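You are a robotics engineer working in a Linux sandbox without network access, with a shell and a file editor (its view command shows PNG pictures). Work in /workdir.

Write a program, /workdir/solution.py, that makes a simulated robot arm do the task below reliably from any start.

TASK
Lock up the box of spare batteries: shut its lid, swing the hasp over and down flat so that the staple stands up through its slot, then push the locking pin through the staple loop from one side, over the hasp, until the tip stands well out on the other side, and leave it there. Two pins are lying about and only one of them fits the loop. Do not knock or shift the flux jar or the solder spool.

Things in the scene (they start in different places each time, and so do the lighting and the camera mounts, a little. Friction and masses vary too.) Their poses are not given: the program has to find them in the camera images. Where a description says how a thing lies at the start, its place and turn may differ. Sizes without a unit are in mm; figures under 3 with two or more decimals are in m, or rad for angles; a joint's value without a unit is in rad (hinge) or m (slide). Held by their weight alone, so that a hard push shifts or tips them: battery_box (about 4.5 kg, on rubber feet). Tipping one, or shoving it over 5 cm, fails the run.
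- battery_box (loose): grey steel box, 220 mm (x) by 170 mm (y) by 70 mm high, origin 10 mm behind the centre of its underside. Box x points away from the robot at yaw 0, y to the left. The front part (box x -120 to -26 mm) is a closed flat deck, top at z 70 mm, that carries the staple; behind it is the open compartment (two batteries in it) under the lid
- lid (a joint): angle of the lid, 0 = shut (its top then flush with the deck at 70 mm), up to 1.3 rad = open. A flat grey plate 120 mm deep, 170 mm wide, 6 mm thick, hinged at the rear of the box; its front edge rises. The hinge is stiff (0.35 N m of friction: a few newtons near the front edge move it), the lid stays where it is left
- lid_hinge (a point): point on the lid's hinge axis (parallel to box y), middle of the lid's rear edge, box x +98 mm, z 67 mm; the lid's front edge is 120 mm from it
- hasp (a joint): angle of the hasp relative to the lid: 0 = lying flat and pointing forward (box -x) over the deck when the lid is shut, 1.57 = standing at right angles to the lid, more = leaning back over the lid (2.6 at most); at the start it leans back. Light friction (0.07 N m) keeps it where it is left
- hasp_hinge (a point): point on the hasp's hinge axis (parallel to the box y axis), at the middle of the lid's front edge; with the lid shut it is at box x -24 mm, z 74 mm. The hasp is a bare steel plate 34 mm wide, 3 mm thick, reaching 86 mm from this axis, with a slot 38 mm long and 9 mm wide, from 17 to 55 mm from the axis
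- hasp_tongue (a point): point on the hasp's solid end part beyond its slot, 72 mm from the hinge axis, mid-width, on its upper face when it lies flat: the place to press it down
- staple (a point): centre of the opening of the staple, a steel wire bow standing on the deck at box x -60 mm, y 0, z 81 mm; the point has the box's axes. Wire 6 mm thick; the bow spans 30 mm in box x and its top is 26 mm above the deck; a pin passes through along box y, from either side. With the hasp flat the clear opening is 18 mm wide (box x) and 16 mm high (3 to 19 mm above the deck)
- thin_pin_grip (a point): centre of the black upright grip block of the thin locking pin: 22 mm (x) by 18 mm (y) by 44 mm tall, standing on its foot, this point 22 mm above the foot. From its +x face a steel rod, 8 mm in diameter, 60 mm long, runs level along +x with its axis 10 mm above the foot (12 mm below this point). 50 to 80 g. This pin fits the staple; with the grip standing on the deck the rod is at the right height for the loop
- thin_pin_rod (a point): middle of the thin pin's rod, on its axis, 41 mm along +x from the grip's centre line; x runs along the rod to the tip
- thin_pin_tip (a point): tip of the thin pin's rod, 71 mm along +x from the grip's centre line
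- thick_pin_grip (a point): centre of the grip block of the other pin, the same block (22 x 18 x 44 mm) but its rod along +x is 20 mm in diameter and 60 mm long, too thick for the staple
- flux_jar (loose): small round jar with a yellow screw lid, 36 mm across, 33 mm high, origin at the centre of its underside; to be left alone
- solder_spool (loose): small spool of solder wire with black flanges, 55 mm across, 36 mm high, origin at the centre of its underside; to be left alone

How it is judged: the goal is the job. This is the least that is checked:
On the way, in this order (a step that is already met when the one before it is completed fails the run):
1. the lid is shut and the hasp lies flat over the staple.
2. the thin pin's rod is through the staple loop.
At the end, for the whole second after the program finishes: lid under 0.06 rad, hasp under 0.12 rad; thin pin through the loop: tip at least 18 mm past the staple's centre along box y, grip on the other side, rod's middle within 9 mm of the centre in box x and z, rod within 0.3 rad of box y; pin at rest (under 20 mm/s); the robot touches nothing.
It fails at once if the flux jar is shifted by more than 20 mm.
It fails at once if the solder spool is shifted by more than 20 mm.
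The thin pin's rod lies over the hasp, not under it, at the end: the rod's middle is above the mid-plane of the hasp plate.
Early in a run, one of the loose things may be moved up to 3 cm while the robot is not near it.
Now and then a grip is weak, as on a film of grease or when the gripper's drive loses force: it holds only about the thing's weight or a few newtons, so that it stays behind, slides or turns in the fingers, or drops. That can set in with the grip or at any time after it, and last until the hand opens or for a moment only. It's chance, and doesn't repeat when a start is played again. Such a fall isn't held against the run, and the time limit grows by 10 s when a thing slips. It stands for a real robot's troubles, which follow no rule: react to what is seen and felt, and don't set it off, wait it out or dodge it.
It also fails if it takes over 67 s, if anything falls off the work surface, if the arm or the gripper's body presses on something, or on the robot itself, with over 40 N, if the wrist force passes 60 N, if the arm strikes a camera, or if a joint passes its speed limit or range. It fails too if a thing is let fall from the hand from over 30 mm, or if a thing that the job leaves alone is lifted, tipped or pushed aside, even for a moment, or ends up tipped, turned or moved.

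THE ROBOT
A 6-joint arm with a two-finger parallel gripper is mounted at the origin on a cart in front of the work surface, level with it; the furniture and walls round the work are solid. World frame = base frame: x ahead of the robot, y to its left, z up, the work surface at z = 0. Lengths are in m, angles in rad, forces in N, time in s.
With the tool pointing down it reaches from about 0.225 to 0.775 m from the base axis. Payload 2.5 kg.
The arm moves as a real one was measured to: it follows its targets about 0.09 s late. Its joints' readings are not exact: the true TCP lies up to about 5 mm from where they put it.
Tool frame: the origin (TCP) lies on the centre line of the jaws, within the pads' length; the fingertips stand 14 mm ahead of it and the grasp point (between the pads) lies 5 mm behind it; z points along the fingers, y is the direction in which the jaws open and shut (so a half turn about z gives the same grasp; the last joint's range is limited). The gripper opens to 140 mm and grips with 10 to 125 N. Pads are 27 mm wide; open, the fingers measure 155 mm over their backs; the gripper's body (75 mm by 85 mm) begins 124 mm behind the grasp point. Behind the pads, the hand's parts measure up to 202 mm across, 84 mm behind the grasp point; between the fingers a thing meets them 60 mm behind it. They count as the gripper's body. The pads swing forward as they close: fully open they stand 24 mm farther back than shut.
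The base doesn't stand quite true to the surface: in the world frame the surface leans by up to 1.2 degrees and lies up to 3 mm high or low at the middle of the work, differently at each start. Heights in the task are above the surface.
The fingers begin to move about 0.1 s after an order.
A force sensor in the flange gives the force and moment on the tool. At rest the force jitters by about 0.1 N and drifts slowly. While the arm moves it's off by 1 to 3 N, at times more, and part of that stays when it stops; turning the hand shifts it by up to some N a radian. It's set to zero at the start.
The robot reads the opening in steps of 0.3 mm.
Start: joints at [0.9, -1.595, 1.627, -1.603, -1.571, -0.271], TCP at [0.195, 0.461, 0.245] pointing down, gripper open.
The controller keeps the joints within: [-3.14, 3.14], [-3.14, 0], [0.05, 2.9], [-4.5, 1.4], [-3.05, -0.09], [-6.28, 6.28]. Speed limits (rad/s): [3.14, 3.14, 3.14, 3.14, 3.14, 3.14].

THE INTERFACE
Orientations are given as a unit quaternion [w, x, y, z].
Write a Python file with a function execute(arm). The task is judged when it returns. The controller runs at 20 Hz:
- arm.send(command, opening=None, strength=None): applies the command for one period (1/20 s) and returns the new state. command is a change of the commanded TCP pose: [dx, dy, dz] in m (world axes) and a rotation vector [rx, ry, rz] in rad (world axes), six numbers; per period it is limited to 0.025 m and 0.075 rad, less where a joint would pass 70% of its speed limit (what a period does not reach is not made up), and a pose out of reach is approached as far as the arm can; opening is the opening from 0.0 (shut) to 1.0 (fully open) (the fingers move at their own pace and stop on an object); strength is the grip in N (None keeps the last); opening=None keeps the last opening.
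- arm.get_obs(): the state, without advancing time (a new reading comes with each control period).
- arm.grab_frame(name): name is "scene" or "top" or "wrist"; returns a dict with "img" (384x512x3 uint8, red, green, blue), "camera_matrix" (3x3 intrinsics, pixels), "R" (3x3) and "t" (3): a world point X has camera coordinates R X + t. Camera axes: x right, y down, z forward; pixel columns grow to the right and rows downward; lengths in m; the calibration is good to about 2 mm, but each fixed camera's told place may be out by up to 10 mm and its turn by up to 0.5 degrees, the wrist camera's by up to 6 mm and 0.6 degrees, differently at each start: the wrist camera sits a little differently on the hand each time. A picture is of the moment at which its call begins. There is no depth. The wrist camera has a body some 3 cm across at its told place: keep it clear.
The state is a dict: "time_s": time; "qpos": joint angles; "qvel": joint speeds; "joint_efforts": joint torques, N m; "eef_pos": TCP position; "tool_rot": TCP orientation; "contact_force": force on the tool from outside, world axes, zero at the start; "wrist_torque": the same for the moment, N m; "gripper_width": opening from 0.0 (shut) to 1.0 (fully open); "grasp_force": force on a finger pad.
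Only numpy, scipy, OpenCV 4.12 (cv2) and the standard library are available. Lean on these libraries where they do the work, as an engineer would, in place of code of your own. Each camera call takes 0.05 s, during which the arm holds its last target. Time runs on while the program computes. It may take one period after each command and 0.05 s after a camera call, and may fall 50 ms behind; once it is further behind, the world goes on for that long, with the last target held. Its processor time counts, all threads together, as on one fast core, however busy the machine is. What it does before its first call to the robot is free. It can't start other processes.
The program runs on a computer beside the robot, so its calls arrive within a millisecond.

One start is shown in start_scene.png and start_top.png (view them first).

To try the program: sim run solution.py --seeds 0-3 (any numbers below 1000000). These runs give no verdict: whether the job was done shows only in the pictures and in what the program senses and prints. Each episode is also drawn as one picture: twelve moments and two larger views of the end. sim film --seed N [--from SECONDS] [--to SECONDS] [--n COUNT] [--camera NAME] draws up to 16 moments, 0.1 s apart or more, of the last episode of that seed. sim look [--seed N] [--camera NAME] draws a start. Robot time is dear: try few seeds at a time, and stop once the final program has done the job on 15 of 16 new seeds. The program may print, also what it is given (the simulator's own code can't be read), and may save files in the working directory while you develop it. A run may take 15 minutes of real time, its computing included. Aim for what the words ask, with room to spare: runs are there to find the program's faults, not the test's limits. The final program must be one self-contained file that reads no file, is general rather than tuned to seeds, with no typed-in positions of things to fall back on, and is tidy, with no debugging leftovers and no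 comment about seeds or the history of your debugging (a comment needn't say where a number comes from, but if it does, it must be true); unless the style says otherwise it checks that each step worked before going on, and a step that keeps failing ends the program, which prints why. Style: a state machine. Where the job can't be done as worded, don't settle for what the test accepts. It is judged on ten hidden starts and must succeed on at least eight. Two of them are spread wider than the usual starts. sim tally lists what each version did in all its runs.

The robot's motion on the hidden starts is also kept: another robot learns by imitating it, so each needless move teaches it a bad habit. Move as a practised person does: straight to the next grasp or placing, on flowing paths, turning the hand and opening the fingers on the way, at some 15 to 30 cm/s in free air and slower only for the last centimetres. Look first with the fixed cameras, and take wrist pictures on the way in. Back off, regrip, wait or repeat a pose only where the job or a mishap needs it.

View /workdir/start_scene.png

View /workdir/start_top.png

```bash
cd /workdir; ls -la; sim --help; sim run --help; sim look --help; sim film --help; nproc; python3 -V
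```

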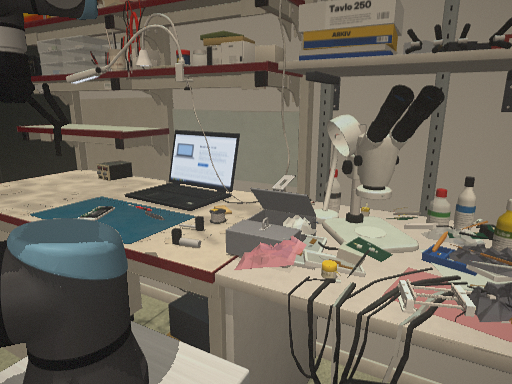

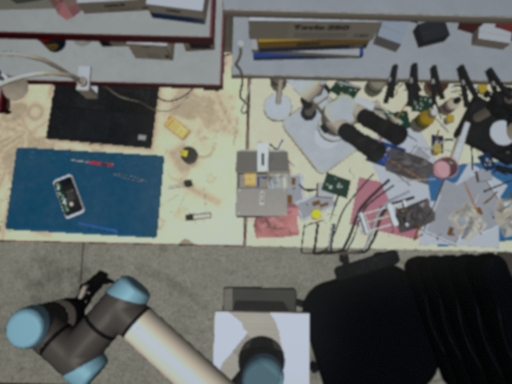

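```text
total 584
drwxr-xr-x  3 agent agent   4096 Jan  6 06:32 .
drwxr-xr-x 23 root  root    4096 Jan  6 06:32 ..
drwxr-xr-x  2 agent agent   4096 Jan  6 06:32 pics
-rw-r--r--  1 agent agent 328038 Jan  1  1970 start_scene.png
-rw-r--r--  1 agent agent 252303 Jan  1  1970 start_top.png
usage: sim [-h] {run,look,film,tally} ...

positional arguments:
  {run,look,film,tally}

options:
  -h, --help            show this help message and exit
usage: sim run [-h] [--seeds SEEDS] [--film] program

positional arguments:
  program

options:
  -h, --help     show this help message and exit
  --seeds SEEDS
  --film
usage: sim look [-h] [--seed SEED] [--camera CAMERA]

options:
  -h, --help       show this help message and exit
  --seed SEED
  --camera CAMERA
usage: sim film [-h] [--seed SEED] [--from START] [--to STOP] [--n N]
                [--camera CAMERA]

options:
  -h, --help       show this help message and exit
  --seed SEED
  --from START
  --to STOP
  --n N
  --camera CAMERA
4
Python 3.13.15
```

```bash
cd /workdir; for s in 0 1 2; do sim look --seed $s; done; sim look --seed 0 --camera wrist; sim look --seed 0 --camera top; ls pics; sim tally; python3 -c "import cv2,scipy,numpy;print(cv2.__version__,scipy.__version__,numpy.__version__)"; pip list 2>/dev/null
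```

```text
picture: /workdir/pics/look_1.png
picture: /workdir/pics/look_2.png
picture: /workdir/pics/look_3.png
picture: /workdir/pics/look_4.png
picture: /workdir/pics/look_5.png
look_1.png
look_2.png
look_3.png
look_4.png
look_5.png
no runs yet
4.12.0 1.16.1 2.3.5
```

View /workdir/pics/look_1.png

View /workdir/pics/look_2.png

View /workdir/pics/look_4.png

View /workdir/pics/look_5.png

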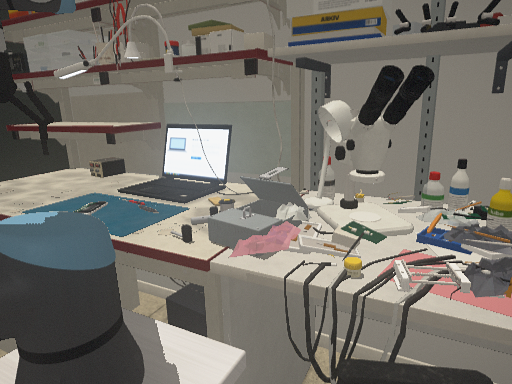

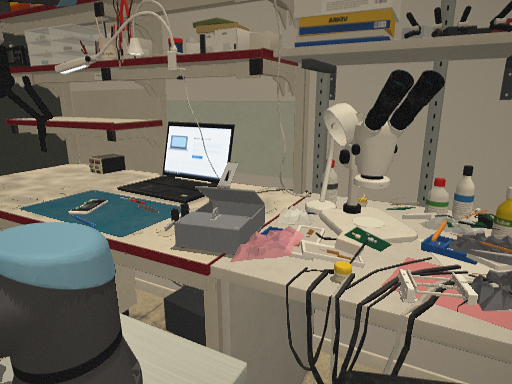

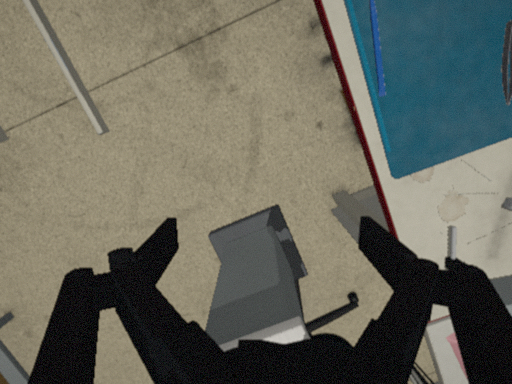

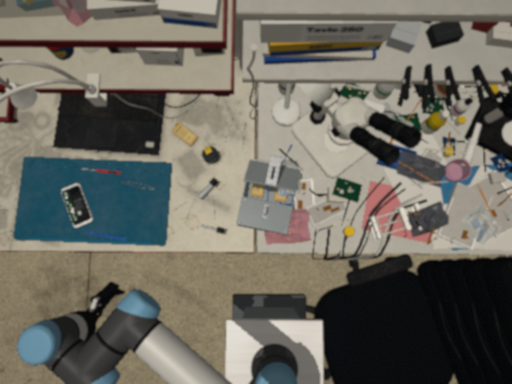

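```bash
mkdir -p /workdir/dev/d0; cd /workdir; cat > dev/probe0.py <<'E'
import pickle, numpy as np, os, time
def execute(arm):
    o=arm.get_obs()
    d={n:arm.grab_frame(n) for n in ("scene","top","wrist")}
    d['obs']=o
    n=len(os.listdir('/workdir/dev/d0'))
    pickle.dump(d,open('/workdir/dev/d0/%d.pkl'%time.time_ns(),'wb'))
    np.set_printoptions(precision=4,suppress=True)
    if n==0:print(o)
    for k in ("scene","top","wrist"):
        f=d[k];print(k,f['camera_matrix'].ravel(),-f['R'].T@f['t'],f['R'].ravel())
E
time sim run dev/probe0.py --seeds 0-11; ls dev/d0
```

```text
seed 0: ran (1.45 s)
  peaks (forces smoothed over 0.04 s; joint_speed as a share of its limit): {'wrist_N': 0.02, 'joint_speed': 0.0}
  printed:
    {'time_s': 0.0, 'qpos': array([ 0.8997, -1.5945,  1.6272, -1.6035, -1.5708, -0.2713]), 'qvel': array([ 0.0011, -0.0011, -0.0026, -0.0009, -0.0025,  0.0001]), 'joint_efforts': array([  0.0188, -22.9572, -23.6517,  -2.6801,  -0.0274,   0.027 ]), 'eef_pos': array([0.1946, 0.4606, 0.2452]), 'tool_rot': array([0.    , 0.8334, 0.5526, 0.    ]), 'contact_force': array([0., 0., 0.]), 'wrist_torque': array([-0.0001, -0.0008,  0.0005]), 'grasp_force': 0.0, 'gripper_width': 0.9997714285714285}
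    scene [345.6407   0.     256.5287   0.     345.6407 189.7196   0.       0.
       1.    ] [-0.2243 -0.3911  0.3574] [ 0.4578 -0.888  -0.0446 -0.2387 -0.0744 -0.9682  0.8564  0.4539 -0.246 ]
    top [419.8572   0.     258.8627   0.     419.8572 189.0923   0.       0.
       1.    ] [0.3748 0.0394 1.4384] [-0.0002 -1.     -0.0093 -0.989   0.0016 -0.1482  0.1482  0.0092 -0.9889]
    wrist [273.3627   0.     258.6007   0.     273.3627 189.7888   0.       0.
       1.    ] [0.2195 0.5354 0.4556] [ 0.921  -0.3895 -0.0002 -0.3787 -0.8956  0.2335 -0.0911 -0.215  -0.9724]
seed 1: ran (1.45 s)
  peaks (forces smoothed over 0.04 s; joint_speed as a share of its limit): {'wrist_N': 0.02, 'joint_speed': 0.0}
  printed:
    scene [345.6407   0.     256.5287   0.     345.6407 189.7196   0.       0.
       1.    ] [-0.2005 -0.3671  0.371 ] [ 0.4664 -0.8845 -0.0125 -0.2416 -0.1138 -0.9637  0.8509  0.4525 -0.2668]
    top [419.8572   0.     258.8627   0.     419.8572 189.0923   0.       0.
       1.    ] [0.3928 0.0478 1.4307] [-0.019  -0.9998  0.0031 -0.994   0.0185 -0.1081  0.1081 -0.0051 -0.9941]
    wrist [273.3627   0.     258.6007   0.     273.3627 189.7888   0.       0.
       1.    ] [0.2195 0.5354 0.4556] [ 0.921  -0.3895 -0.0002 -0.3787 -0.8956  0.2335 -0.0911 -0.215  -0.9724]
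seed 2: ran (1.45 s)
  peaks (forces smoothed over 0.04 s; joint_speed as a share of its limit): {'wrist_N': 0.03, 'joint_speed': 0.0}
  printed:
    scene [345.6407   0.     256.5287   0.     345.6407 189.7196   0.       0.
       1.    ] [-0.2317 -0.3891  0.3546] [ 0.4641 -0.8857 -0.011  -0.2268 -0.1069 -0.9681  0.8562  0.4518 -0.2505]
    top [419.8572   0.     258.8627   0.     419.8572 189.0923   0.       0.
       1.    ] [0.3537 0.0165 1.4598] [-0.0297 -0.9993 -0.0221 -0.9882  0.0327 -0.1493  0.15    0.0174 -0.9885]
    wrist [273.3627   0.     258.6007   0.     273.3627 189.7888   0.       0.
       1.    ] [0.2195 0.5354 0.4556] [ 0.921  -0.3895 -0.0002 -0.3787 -0.8956  0.2335 -0.0911 -0.215  -0.9724]
seed 3: ran (1.45 s)
  peaks (forces smoothed over 0.04 s; joint_speed as a share of its limit): {'wrist_N': 0.02, 'joint_speed': 0.0}
  printed:
    scene [345.6407   0.     256.5287   0.     345.6407 189.7196   0.       0.
       1.    ] [-0.2266 -0.3736  0.3482] [ 0.49   -0.8712  0.0319 -0.1869 -0.1408 -0.9722  0.8515  0.4704 -0.2318]
    top [419.8572   0.     258.8627   0.     419.8572 189.0923   0.       0.
       1.    ] [0.3448 0.0283 1.449 ] [-0.0122 -0.9999 -0.008  -0.9884  0.0132 -0.1513  0.1514  0.0061 -0.9885]
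    wrist [273.3627   0.     258.6007   0.     273.3627 189.7888   0.       0.
       1.    ] [0.2195 0.5354 0.4556] [ 0.921  -0.3895 -0.0002 -0.3787 -0.8956  0.2335 -0.0911 -0.215  -0.9724]
seed 4: ran (1.45 s)
  peaks (forces smoothed over 0.04 s; joint_speed as a share of its limit): {'wrist_N': 0.05, 'joint_speed': 0.0}
  printed:
    scene [345.6407   0.     256.5287   0.     345.6407 189.7196   0.       0.
       1.    ] [-0.2089 -0.3606  0.3967] [ 0.4577 -0.8891  0.002  -0.2634 -0.1377 -0.9548  0.8492  0.4365 -0.2973]
    top [419.8572   0.     258.8627   0.     419.8572 189.0923   0.       0.
       1.    ] [0.3888 0.0489 1.4278] [-0.0352 -0.9994  0.0075 -0.9897  0.0338 -0.1391  0.1388 -0.0123 -0.9902]
    wrist [273.3627   0.     258.6007   0.     273.3627 189.7888   0.       0.
       1.    ] [0.2195 0.5354 0.4556] [ 0.921  -0.3895 -0.0002 -0.3787 -0.8956  0.2335 -0.0911 -0.215  -0.9724]
seed 5: ran (1.45 s)
  peaks (forces smoothed over 0.04 s; joint_speed as a share of its limit): {'wrist_N': 0.01, 'joint_speed': 0.0}
  printed:
    scene [345.6407   0.     256.5287   0.     345.6407 189.7196   0.       0.
       1.    ] [-0.2155 -0.363   0.3514] [ 0.4556 -0.8898 -0.0277 -0.2084 -0.0763 -0.9751  0.8655  0.45   -0.2202]
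    top [419.8572   0.     258.8627   0.     419.8572 189.0923   0.       0.
       1.    ] [0.3483 0.0183 1.453 ] [-0.0224 -0.9996 -0.016  -0.9874  0.0246 -0.1562  0.1565  0.0123 -0.9876]
    wrist [273.3627   0.     258.6007   0.     273.3627 189.7888   0.       0.
       1.    ] [0.2195 0.5354 0.4556] [ 0.921  -0.3895 -0.0002 -0.3787 -0.8956  0.2335 -0.0911 -0.215  -0.9724]
seed 6: ran (1.45 s)
  peaks (forces smoothed over 0.04 s; joint_speed as a share of its limit): {'wrist_N': 0.02, 'joint_speed': 0.0}
  printed:
    scene [345.6407   0.     256.5287   0.     345.6407 189.7196   0.       0.
       1.    ] [-0.2002 -0.3572  0.3959] [ 0.4589 -0.888  -0.0296 -0.2504 -0.0973 -0.9632  0.8525  0.4495 -0.267 ]
    top [419.8572   0.     258.8627   0.     419.8572 189.0923   0.       0.
       1.    ] [0.3746 0.0205 1.4628] [ 0.0253 -0.9997 -0.0031 -0.9914 -0.0246 -0.1288  0.1286  0.0064 -0.9917]
    wrist [273.3627   0.     258.6007   0.     273.3627 189.7888   0.       0.
       1.    ] [0.2195 0.5354 0.4556] [ 0.921  -0.3895 -0.0002 -0.3787 -0.8956  0.2335 -0.0911 -0.215  -0.9724]
seed 7: ran (1.45 s)
  peaks (forces smoothed over 0.04 s; joint_speed as a share of its limit): {'wrist_N': 0.01, 'joint_speed': 0.0}
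  printed:
    scene [345.6407   0.     256.5287   0.     345.6407 189.7196   0.       0.
       1.    ] [-0.2427 -0.3828  0.3408] [ 0.4414 -0.8969 -0.0274 -0.1961 -0.0667 -0.9783  0.8756  0.4372 -0.2053]
    top [419.8572   0.     258.8627   0.     419.8572 189.0923   0.       0.
       1.    ] [0.3561 0.0299 1.4253] [-0.0141 -0.9999  0.009  -0.9894  0.0126 -0.1447  0.1445 -0.0109 -0.9894]
    wrist [273.3627   0.     258.6007   0.     273.3627 189.7888   0.       0.
       1.    ] [0.2195 0.5354 0.4556] [ 0.921  -0.3895 -0.0002 -0.3787 -0.8956  0.2335 -0.0911 -0.215  -0.9724]
seed 8: ran (1.45 s)
  peaks (forces smoothed over 0.04 s; joint_speed as a share of its limit): {'wrist_N': 0.03, 'joint_speed': 0.0}
  printed:
    scene [345.6407   0.     256.5287   0.     345.6407 189.7196   0.       0.
       1.    ] [-0.2344 -0.3646  0.3826] [ 0.4455 -0.895   0.0214 -0.2148 -0.13   -0.968   0.8691  0.4266 -0.2502]
    top [419.8572   0.     258.8627   0.     419.8572 189.0923   0.       0.
       1.    ] [0.3567 0.0503 1.4509] [-0.03   -0.9995  0.0125 -0.9876  0.0277 -0.1545  0.154  -0.0169 -0.9879]
    wrist [273.3627   0.     258.6007   0.     273.3627 189.7888   0.       0.
       1.    ] [0.2195 0.5353 0.4556] [ 0.921  -0.3895 -0.0002 -0.3787 -0.8956  0.2335 -0.0911 -0.215  -0.9724]
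seed 9: ran (1.45 s)
  peaks (forces smoothed over 0.04 s; joint_speed as a share of its limit): {'wrist_N': 0.02, 'joint_speed': 0.0}
  printed:
    scene [345.6407   0.     256.5287   0.     345.6407 189.7196   0.       0.
       1.    ] [-0.2255 -0.3501  0.3705] [ 0.4346 -0.9006 -0.0073 -0.2219 -0.0992 -0.97    0.8729  0.4231 -0.243 ]
    top [419.8572   0.     258.8627   0.     419.8572 189.0923   0.       0.
       1.    ] [0.3675 0.0512 1.4556] [ 0.0085 -1.     -0.0044 -0.989  -0.0077 -0.1477  0.1477  0.0056 -0.989 ]
    wrist [273.3627   0.     258.6007   0.     273.3627 189.7888   0.       0.
       1.    ] [0.2195 0.5354 0.4556] [ 0.921  -0.3895 -0.0002 -0.3787 -0.8956  0.2335 -0.0911 -0.215  -0.9724]
seed 10: ran (1.45 s)
  peaks (forces smoothed over 0.04 s; joint_speed as a share of its limit): {'wrist_N': 0.02, 'joint_speed': 0.0}
  printed:
    scene [345.6407   0.     256.5287   0.     345.6407 189.7196   0.       0.
       1.    ] [-0.2328 -0.365   0.3663] [ 0.4488 -0.8935  0.0131 -0.2181 -0.1237 -0.968   0.8666  0.4316 -0.2504]
    top [419.8572   0.     258.8627   0.     419.8572 189.0923   0.       0.
       1.    ] [0.3806 0.0261 1.4631] [-0.0301 -0.9995  0.0003 -0.9913  0.0299 -0.1285  0.1284 -0.0041 -0.9917]
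    wrist [273.3627   0.     258.6007   0.     273.3627 189.7888   0.       0.
       1.    ] [0.2195 0.5354 0.4556] [ 0.921  -0.3895 -0.0002 -0.3787 -0.8956  0.2335 -0.0911 -0.215  -0.9724]
seed 11: ran (1.45 s)
  peaks (forces smoothed over 0.04 s; joint_speed as a share of its limit): {'wrist_N': 0.04, 'joint_speed': 0.0}
  printed:
    scene [345.6407   0.     256.5287   0.     345.6407 189.7196   0.       0.
       1.    ] [-0.2408 -0.3598  0.3708] [ 0.4742 -0.8799  0.0299 -0.2189 -0.1508 -0.964   0.8528  0.4506 -0.2641]
    top [419.8572   0.     258.8627   0.     419.8572 189.0923   0.       0.
       1.    ] [0.3354 0.0511 1.423 ] [ 0.0108 -0.9999  0.0076 -0.9849 -0.0119 -0.1727  0.1727 -0.0056 -0.985 ]
    wrist [273.3627   0.     258.6007   0.     273.3627 189.7888   0.       0.
       1.    ] [0.2195 0.5354 0.4556] [ 0.921  -0.3895 -0.0002 -0.3787 -0.8956  0.2335 -0.0911 -0.215  -0.9724]
12 run
1799217257370792843.pkl
1799217257546884783.pkl
1799217257681381539.pkl
1799217259457844642.pkl
1799217266814984141.pkl
1799217266892114221.pkl
1799217267200502247.pkl
1799217271120291478.pkl
1799217274461336051.pkl
1799217275019551637.pkl
1799217275204428510.pkl
1799217278774653763.pkl

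real	0m37.986s
user	0m0.041s
sys	0m0.017s
```

```bash
cd /workdir/dev; cat > util.py <<'E'
import pickle,glob,numpy as np,cv2
def load0():
    return [pickle.load(open(f,'rb')) for f in sorted(glob.glob('/workdir/dev/d0/*.pkl'))]
def proj(f,X):
    X=np.asarray(X,float);c=X@f['R'].T+f['t'];u=c@f['camera_matrix'].T;return u[...,:2]/u[...,2:]
def ortho(f,z=0,x0=.3,x1=.85,y0=-.3,y1=.4,res=.001):
    xs=np.arange(x1,x0,-res);ys=np.arange(y1,y0,-res)
    X=np.stack(np.broadcast_arrays(xs[:,None],ys[None],z),-1)
    u=proj(f,X).astype(np.float32)
    return cv2.remap(f['img'],u[...,0],u[...,1],cv2.INTER_CUBIC)
def grid(ims,n):
    ims=list(ims)
    while len(ims)%n: ims.append(np.zeros_like(ims[0]))
    return np.vstack([np.hstack(ims[i:i+n]) for i in range(0,len(ims),n)])
def save(p,im): cv2.imwrite(p,np.ascontiguousarray(im[...,::-1]))
E
python3 -c "
from util import *
D=load0()
def g(im):
    im=im.copy()
    for i in range(50,im.shape[0],100): im[i,::6]=(255,0,0)
    for i in range(0,im.shape[1],100): im[::6,i]=(255,0,0)
    return im
save('a.png',grid([g(ortho(d['top'],0.02)) for d in D[:6]],3))
save('b.png',grid([g(ortho(d['top'],0.02)) for d in D[6:]],3))
save('c.png',grid([cv2.resize(d['scene']['img'][140:290,140:350],None,fx=3,fy=3,interpolation=cv2.INTER_CUBIC) for d in D],3))
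"
```

View /workdir/dev/a.png

View /workdir/dev/b.png

View /workdir/dev/c.png

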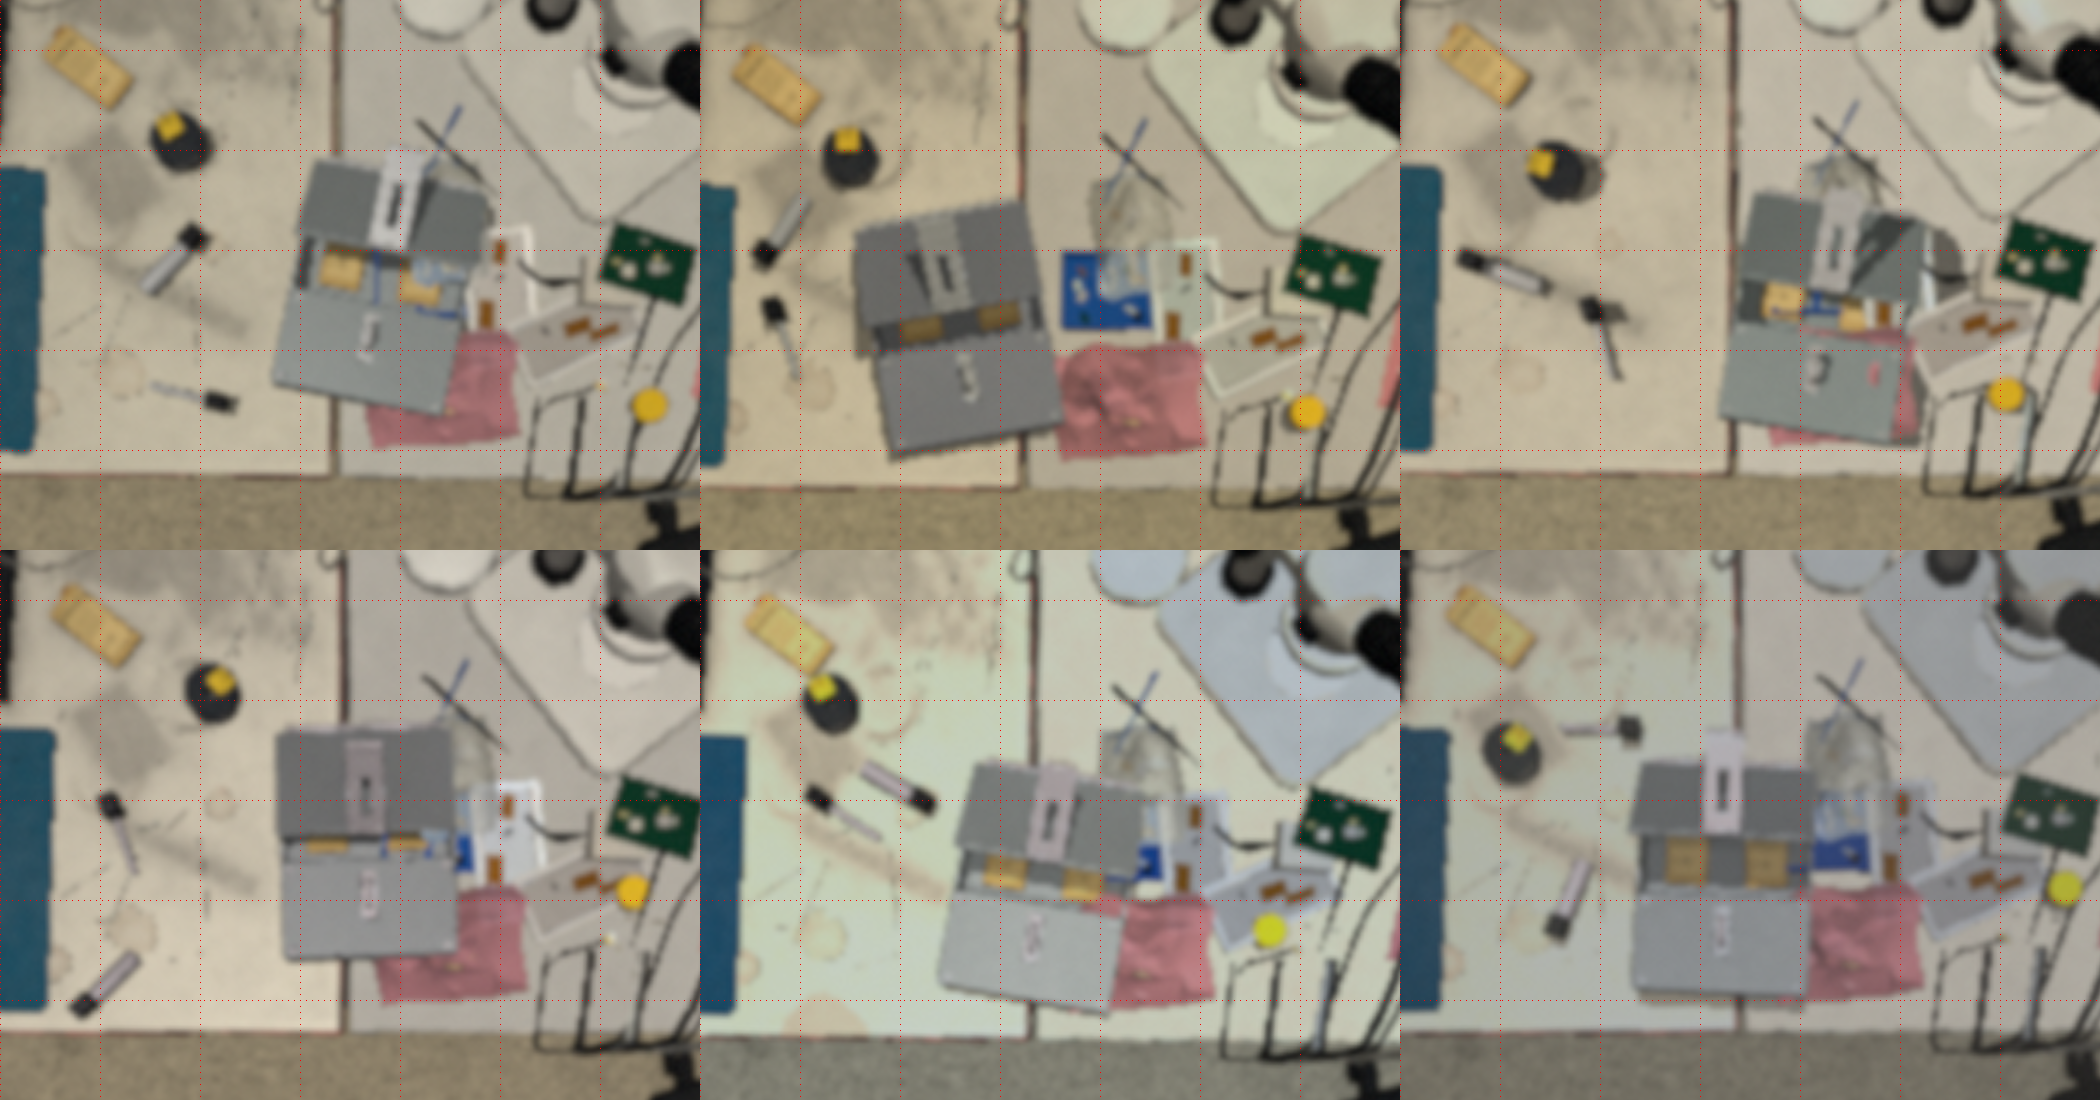

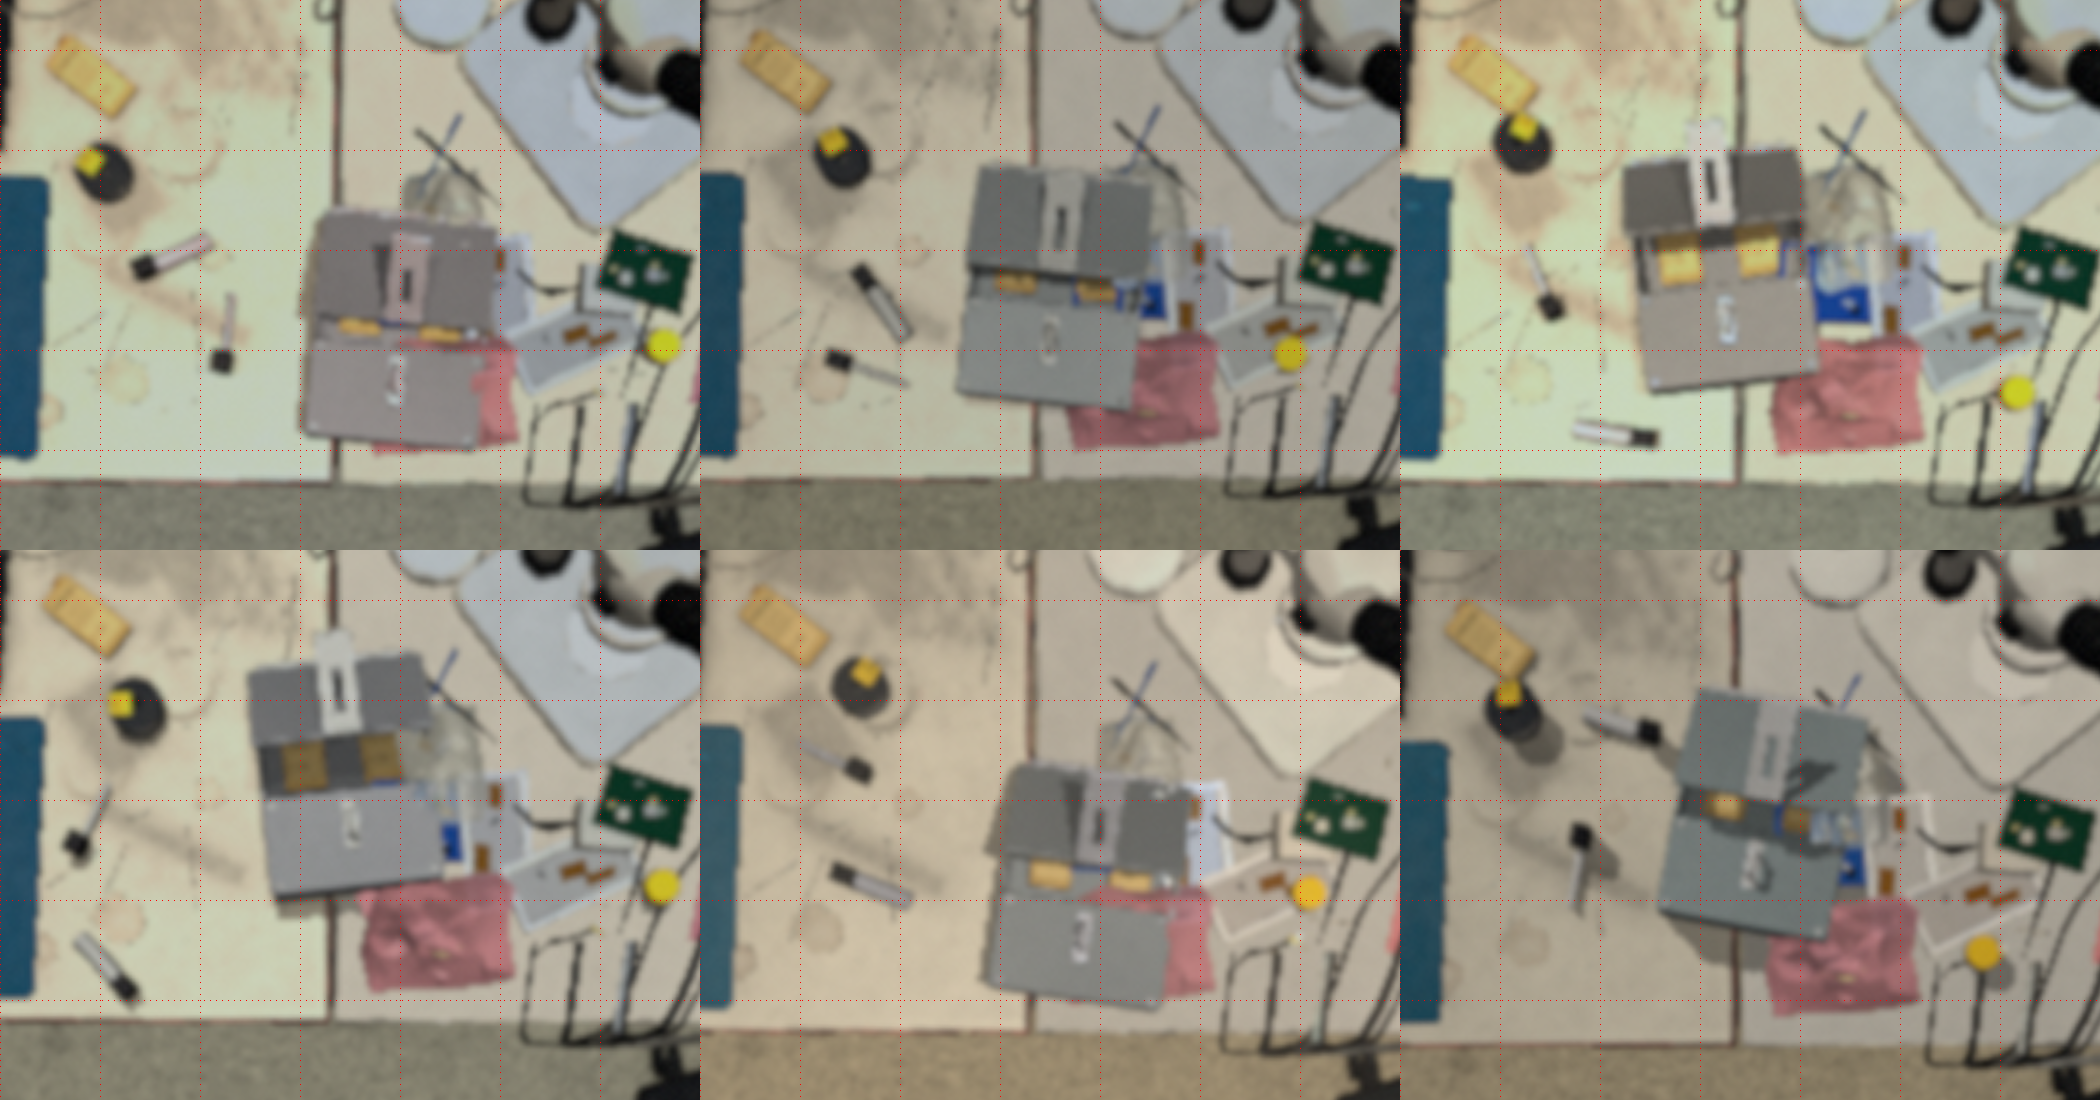

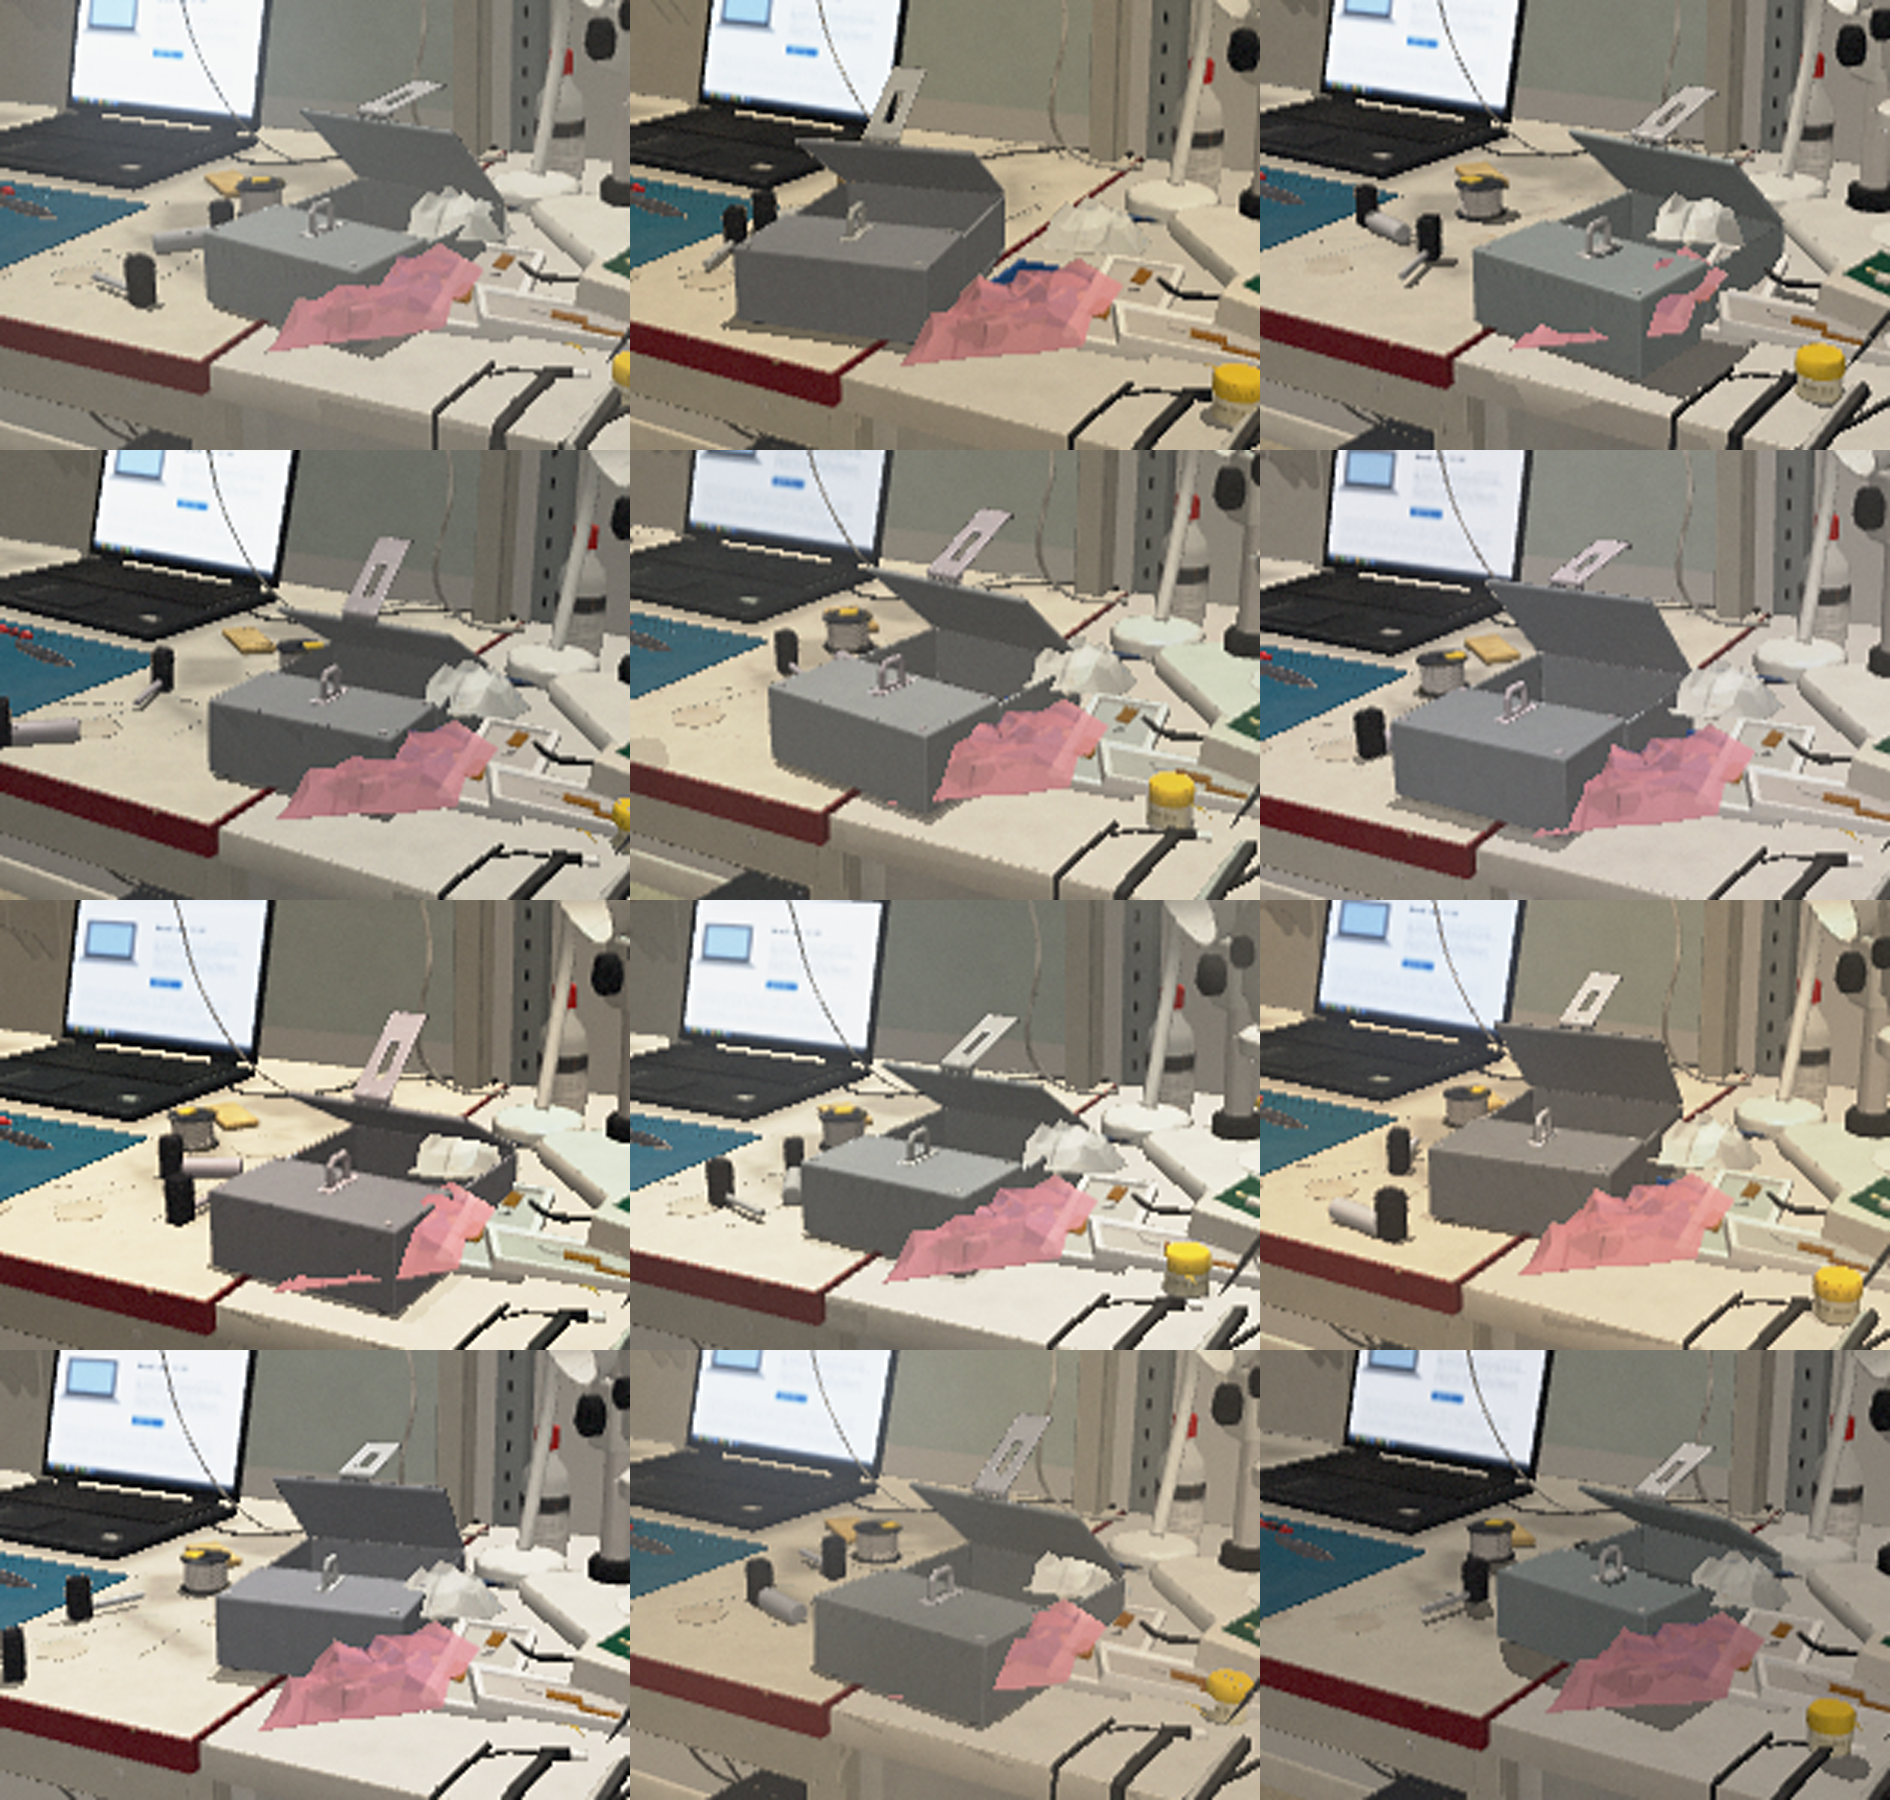

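```bash
mkdir -p /workdir/dev/d1; cd /workdir; cat > dev/probe1.py <<'E'
import pickle, numpy as np, os, time
from scipy.spatial.transform import Rotation as Ro
def execute(arm):
    np.set_printoptions(precision=4,suppress=True,linewidth=200)
    o=arm.get_obs(); F=[];L=[]
    def grab(n):
        ob=arm.get_obs();t=time.process_time();f=arm.grab_frame(n);f['name']=n;f['obs']=ob;f['cpu']=time.process_time()-t;F.append(f)
    for n in("top","scene","wrist"):grab(n)
    key='%04d'%int(1e4*(-F[0]['R'].T@F[0]['t'])[0])
    st=dict(p=o['eef_pos'].copy(),yaw=2*np.arctan2(o['tool_rot'][2],o['tool_rot'][1]))
    def step(p,yaw,op=None):
        ob=arm.send(np.r_[p-st['p'],0,0,yaw-st['yaw']],op);st['p']=p;st['yaw']=yaw;L.append((p,yaw,ob));return ob
    def go(p,yaw,T,op=None,pics=()):
        p0,y0=st['p'],st['yaw'];n=int(T*20)
        for i in range(1,n+1):
            s=i/n;s=s*s*(3-2*s);step(p0+(np.array(p)-p0)*s,y0+(yaw-y0)*s,op)
            if i in pics:grab('wrist')
    go((.56,.13,.27),np.pi/2,2.4,0.,(18,26,34,42))
    for i in range(5):ob=step(st['p'],st['yaw'])
    print(ob['eef_pos']-st['p'],ob['contact_force']);grab('wrist');grab('scene');grab('top')
    go((.5,.24,.15),0,1.6,.4,(24,));
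    for i in range(5):ob=step(st['p'],st['yaw'])
    grab('wrist');grab('scene')
    go((.5,.24,.09),0,.6,.4);grab('wrist')
    go((.43,.42,.09),np.pi/2,1.6,0.)
    go((.43,.42,.035),np.pi/2,.6,0.)
    for i in range(4):ob=step(st['p'],st['yaw'])
    f0=ob['contact_force'];grab('wrist');grab('scene')
    for i in range(70):
        ob=step(st['p']-[0,0,.0007],st['yaw'])
        if ob['contact_force'][2]-f0[2]>6:break
    for i in range(6):ob=step(st['p'],st['yaw'])
    for p,y,ob in L[-14:]:print(p[2].round(4),ob['eef_pos'],ob['contact_force'],ob['gripper_width'],ob['grasp_force'])
    go((.43,.42,.05),np.pi/2,.4,0.)
    pickle.dump((F,L),open('/workdir/dev/d1/%s.pkl'%key,'wb'))
E
time sim run dev/probe1.py --seeds 0-2; ls dev/d1 pics
```

```text
seed 0: ran (10.95 s)
  peaks (forces smoothed over 0.04 s; joint_speed as a share of its limit): {'wrist_N': 19.01, 'joint_speed': 0.52}
  printed:
    [ 0. -0. -0.] [-3.2288  0.0776 -0.1567]
    0.0308 [0.43  0.42  0.032] [-2.8406 -0.0953  0.1217] 0.0 0.0
    0.0301 [0.43   0.42   0.0313] [-3.0467 -0.4228  0.0824] 0.0 0.0
    0.0294 [0.43   0.42   0.0306] [-3.0771 -0.0201  0.4325] 0.0 0.0
    0.0287 [0.43   0.42   0.0299] [-2.728   0.3021  0.2177] 0.0 0.0
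    0.028 [0.43   0.42   0.0292] [-2.716   0.1767  0.2014] 0.0 0.0
    0.0273 [0.43   0.42   0.0285] [-3.1409  0.3736  0.1213] 0.0 0.0
    0.0266 [0.43   0.42   0.0278] [-3.1194  0.0392  0.119 ] 0.0 0.0
    0.0259 [0.43   0.42   0.0271] [-4.5164 -0.9256  6.511 ] 0.0 3.7128601568110753
    0.0259 [0.4301 0.4201 0.0269] [-9.0012 -4.8    17.4413] -0.0 8.536280919215642
    0.0259 [0.4302 0.4201 0.0269] [-9.7188 -5.482  18.098 ] -0.0 8.919825924094766
    0.0259 [0.4302 0.4201 0.0269] [-9.7316 -5.2233 17.8063] -0.0 8.727306261425838
    0.0259 [0.4302 0.4201 0.0269] [-9.6497 -5.4383 17.535 ] -0.0 8.601122063118964
    0.0259 [0.4302 0.4201 0.0269] [-9.637  -5.3755 17.3792] -0.0 8.545770965865813
    0.0259 [0.4302 0.4201 0.0269] [-9.6936 -5.3188 17.493 ] -0.0 8.523113001720048
seed 1: ran (11.35 s)
  peaks (forces smoothed over 0.04 s; joint_speed as a share of its limit): {'wrist_N': 22.65, 'joint_speed': 0.52}
  printed:
    [ 0. -0. -0.] [0.6246 2.0897 0.0341]
    0.0252 [0.43   0.42   0.0264] [1.284  1.6554 0.2924] 0.0 0.0
    0.0245 [0.43   0.42   0.0257] [1.7311 1.6702 0.229 ] 0.0 0.0
    0.0238 [0.43  0.42  0.025] [1.4186 1.3281 0.3471] 0.0 0.0
    0.0231 [0.43   0.42   0.0243] [1.6526 1.33   0.8325] 0.0 0.0
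    0.0224 [0.43   0.42   0.0236] [1.6703 1.6396 0.823 ] 0.0 0.0
    0.0217 [0.43   0.42   0.0229] [1.7518 1.8584 0.6403] 0.0 0.0
    0.021 [0.43   0.42   0.0222] [1.5084 2.1999 0.495 ] 0.0 0.0
    0.0203 [0.43   0.42   0.0215] [-1.6361 -0.6815 12.5936] 0.0 6.023559806308185
    0.0203 [0.4301 0.42   0.0214] [-5.8369 -3.5358 20.8311] 0.0 10.198156523401849
    0.0203 [0.4302 0.4201 0.0214] [-6.4499 -4.1646 21.6372] -0.0 10.47737839166075
    0.0203 [0.4301 0.4201 0.0214] [-6.3531 -4.0649 21.0837] -0.0 10.265836462931475
    0.0203 [0.4301 0.4201 0.0214] [-6.23   -4.0488 20.8468] -0.0 10.135761217097752
    0.0203 [0.4301 0.4201 0.0214] [-6.1669 -4.1009 20.8208] -0.0 10.080484356876696
    0.0203 [0.4301 0.4201 0.0214] [-6.2269 -4.1347 20.7347] -0.0 10.053532200108748
seed 2: ran (11.15 s)
  peaks (forces smoothed over 0.04 s; joint_speed as a share of its limit): {'wrist_N': 20.41, 'joint_speed': 0.52}
  printed:
    [ 0. -0. -0.] [-0.0733  0.7746 -0.2341]
    0.028 [0.43   0.42   0.0292] [ 0.574  -0.0672  0.3626] 0.0 0.0
    0.0273 [0.43   0.42   0.0285] [0.3281 0.346  0.6179] 0.0 0.0
    0.0266 [0.43   0.42   0.0278] [0.755  0.5248 0.2613] 0.0 0.0
    0.0259 [0.43   0.42   0.0271] [ 0.4105  0.5395 -0.0537] 0.0 0.0
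    0.0252 [0.43   0.42   0.0264] [0.2526 0.5178 0.3976] 0.0 0.0
    0.0245 [0.43   0.42   0.0257] [0.3385 0.2186 0.4243] 0.0 0.0
    0.0238 [0.43  0.42  0.025] [0.2529 0.644  0.5119] 0.0 0.0
    0.0231 [0.43   0.42   0.0243] [-1.3152 -1.7269  9.1025] -0.0 4.741823740041582
    0.0231 [0.4302 0.4201 0.0241] [-6.072  -4.7758 18.4509] -0.0 9.1935504617868
    0.0231 [0.4302 0.4201 0.0241] [-6.6233 -5.4963 19.2752] -0.0 9.580700886435807
    0.0231 [0.4302 0.4201 0.0241] [-6.7095 -5.5647 18.8111] -0.0 9.381376473465934
    0.0231 [0.4302 0.4201 0.0241] [-6.5566 -5.4004 18.603 ] -0.0 9.256575413164683
    0.0231 [0.4302 0.4201 0.0242] [-6.6447 -5.4239 18.6074] -0.0 9.200435159727931
    0.0231 [0.4302 0.4201 0.0241] [-6.7534 -5.3488 18.2925] -0.0 9.175142955500633
seed 0 drawn, picture: /workdir/pics/film_15_0.png
seed 1 drawn, picture: /workdir/pics/film_15_1.png
seed 2 drawn, picture: /workdir/pics/film_15_2.png
3 run
dev/d1:
3537.pkl
3747.pkl
3927.pkl

pics:
film_15_0.png
film_15_1.png
film_15_2.png
look_1.png
look_2.png
look_3.png
look_4.png
look_5.png

real	0m38.953s
user	0m0.026s
sys	0m0.015s
```

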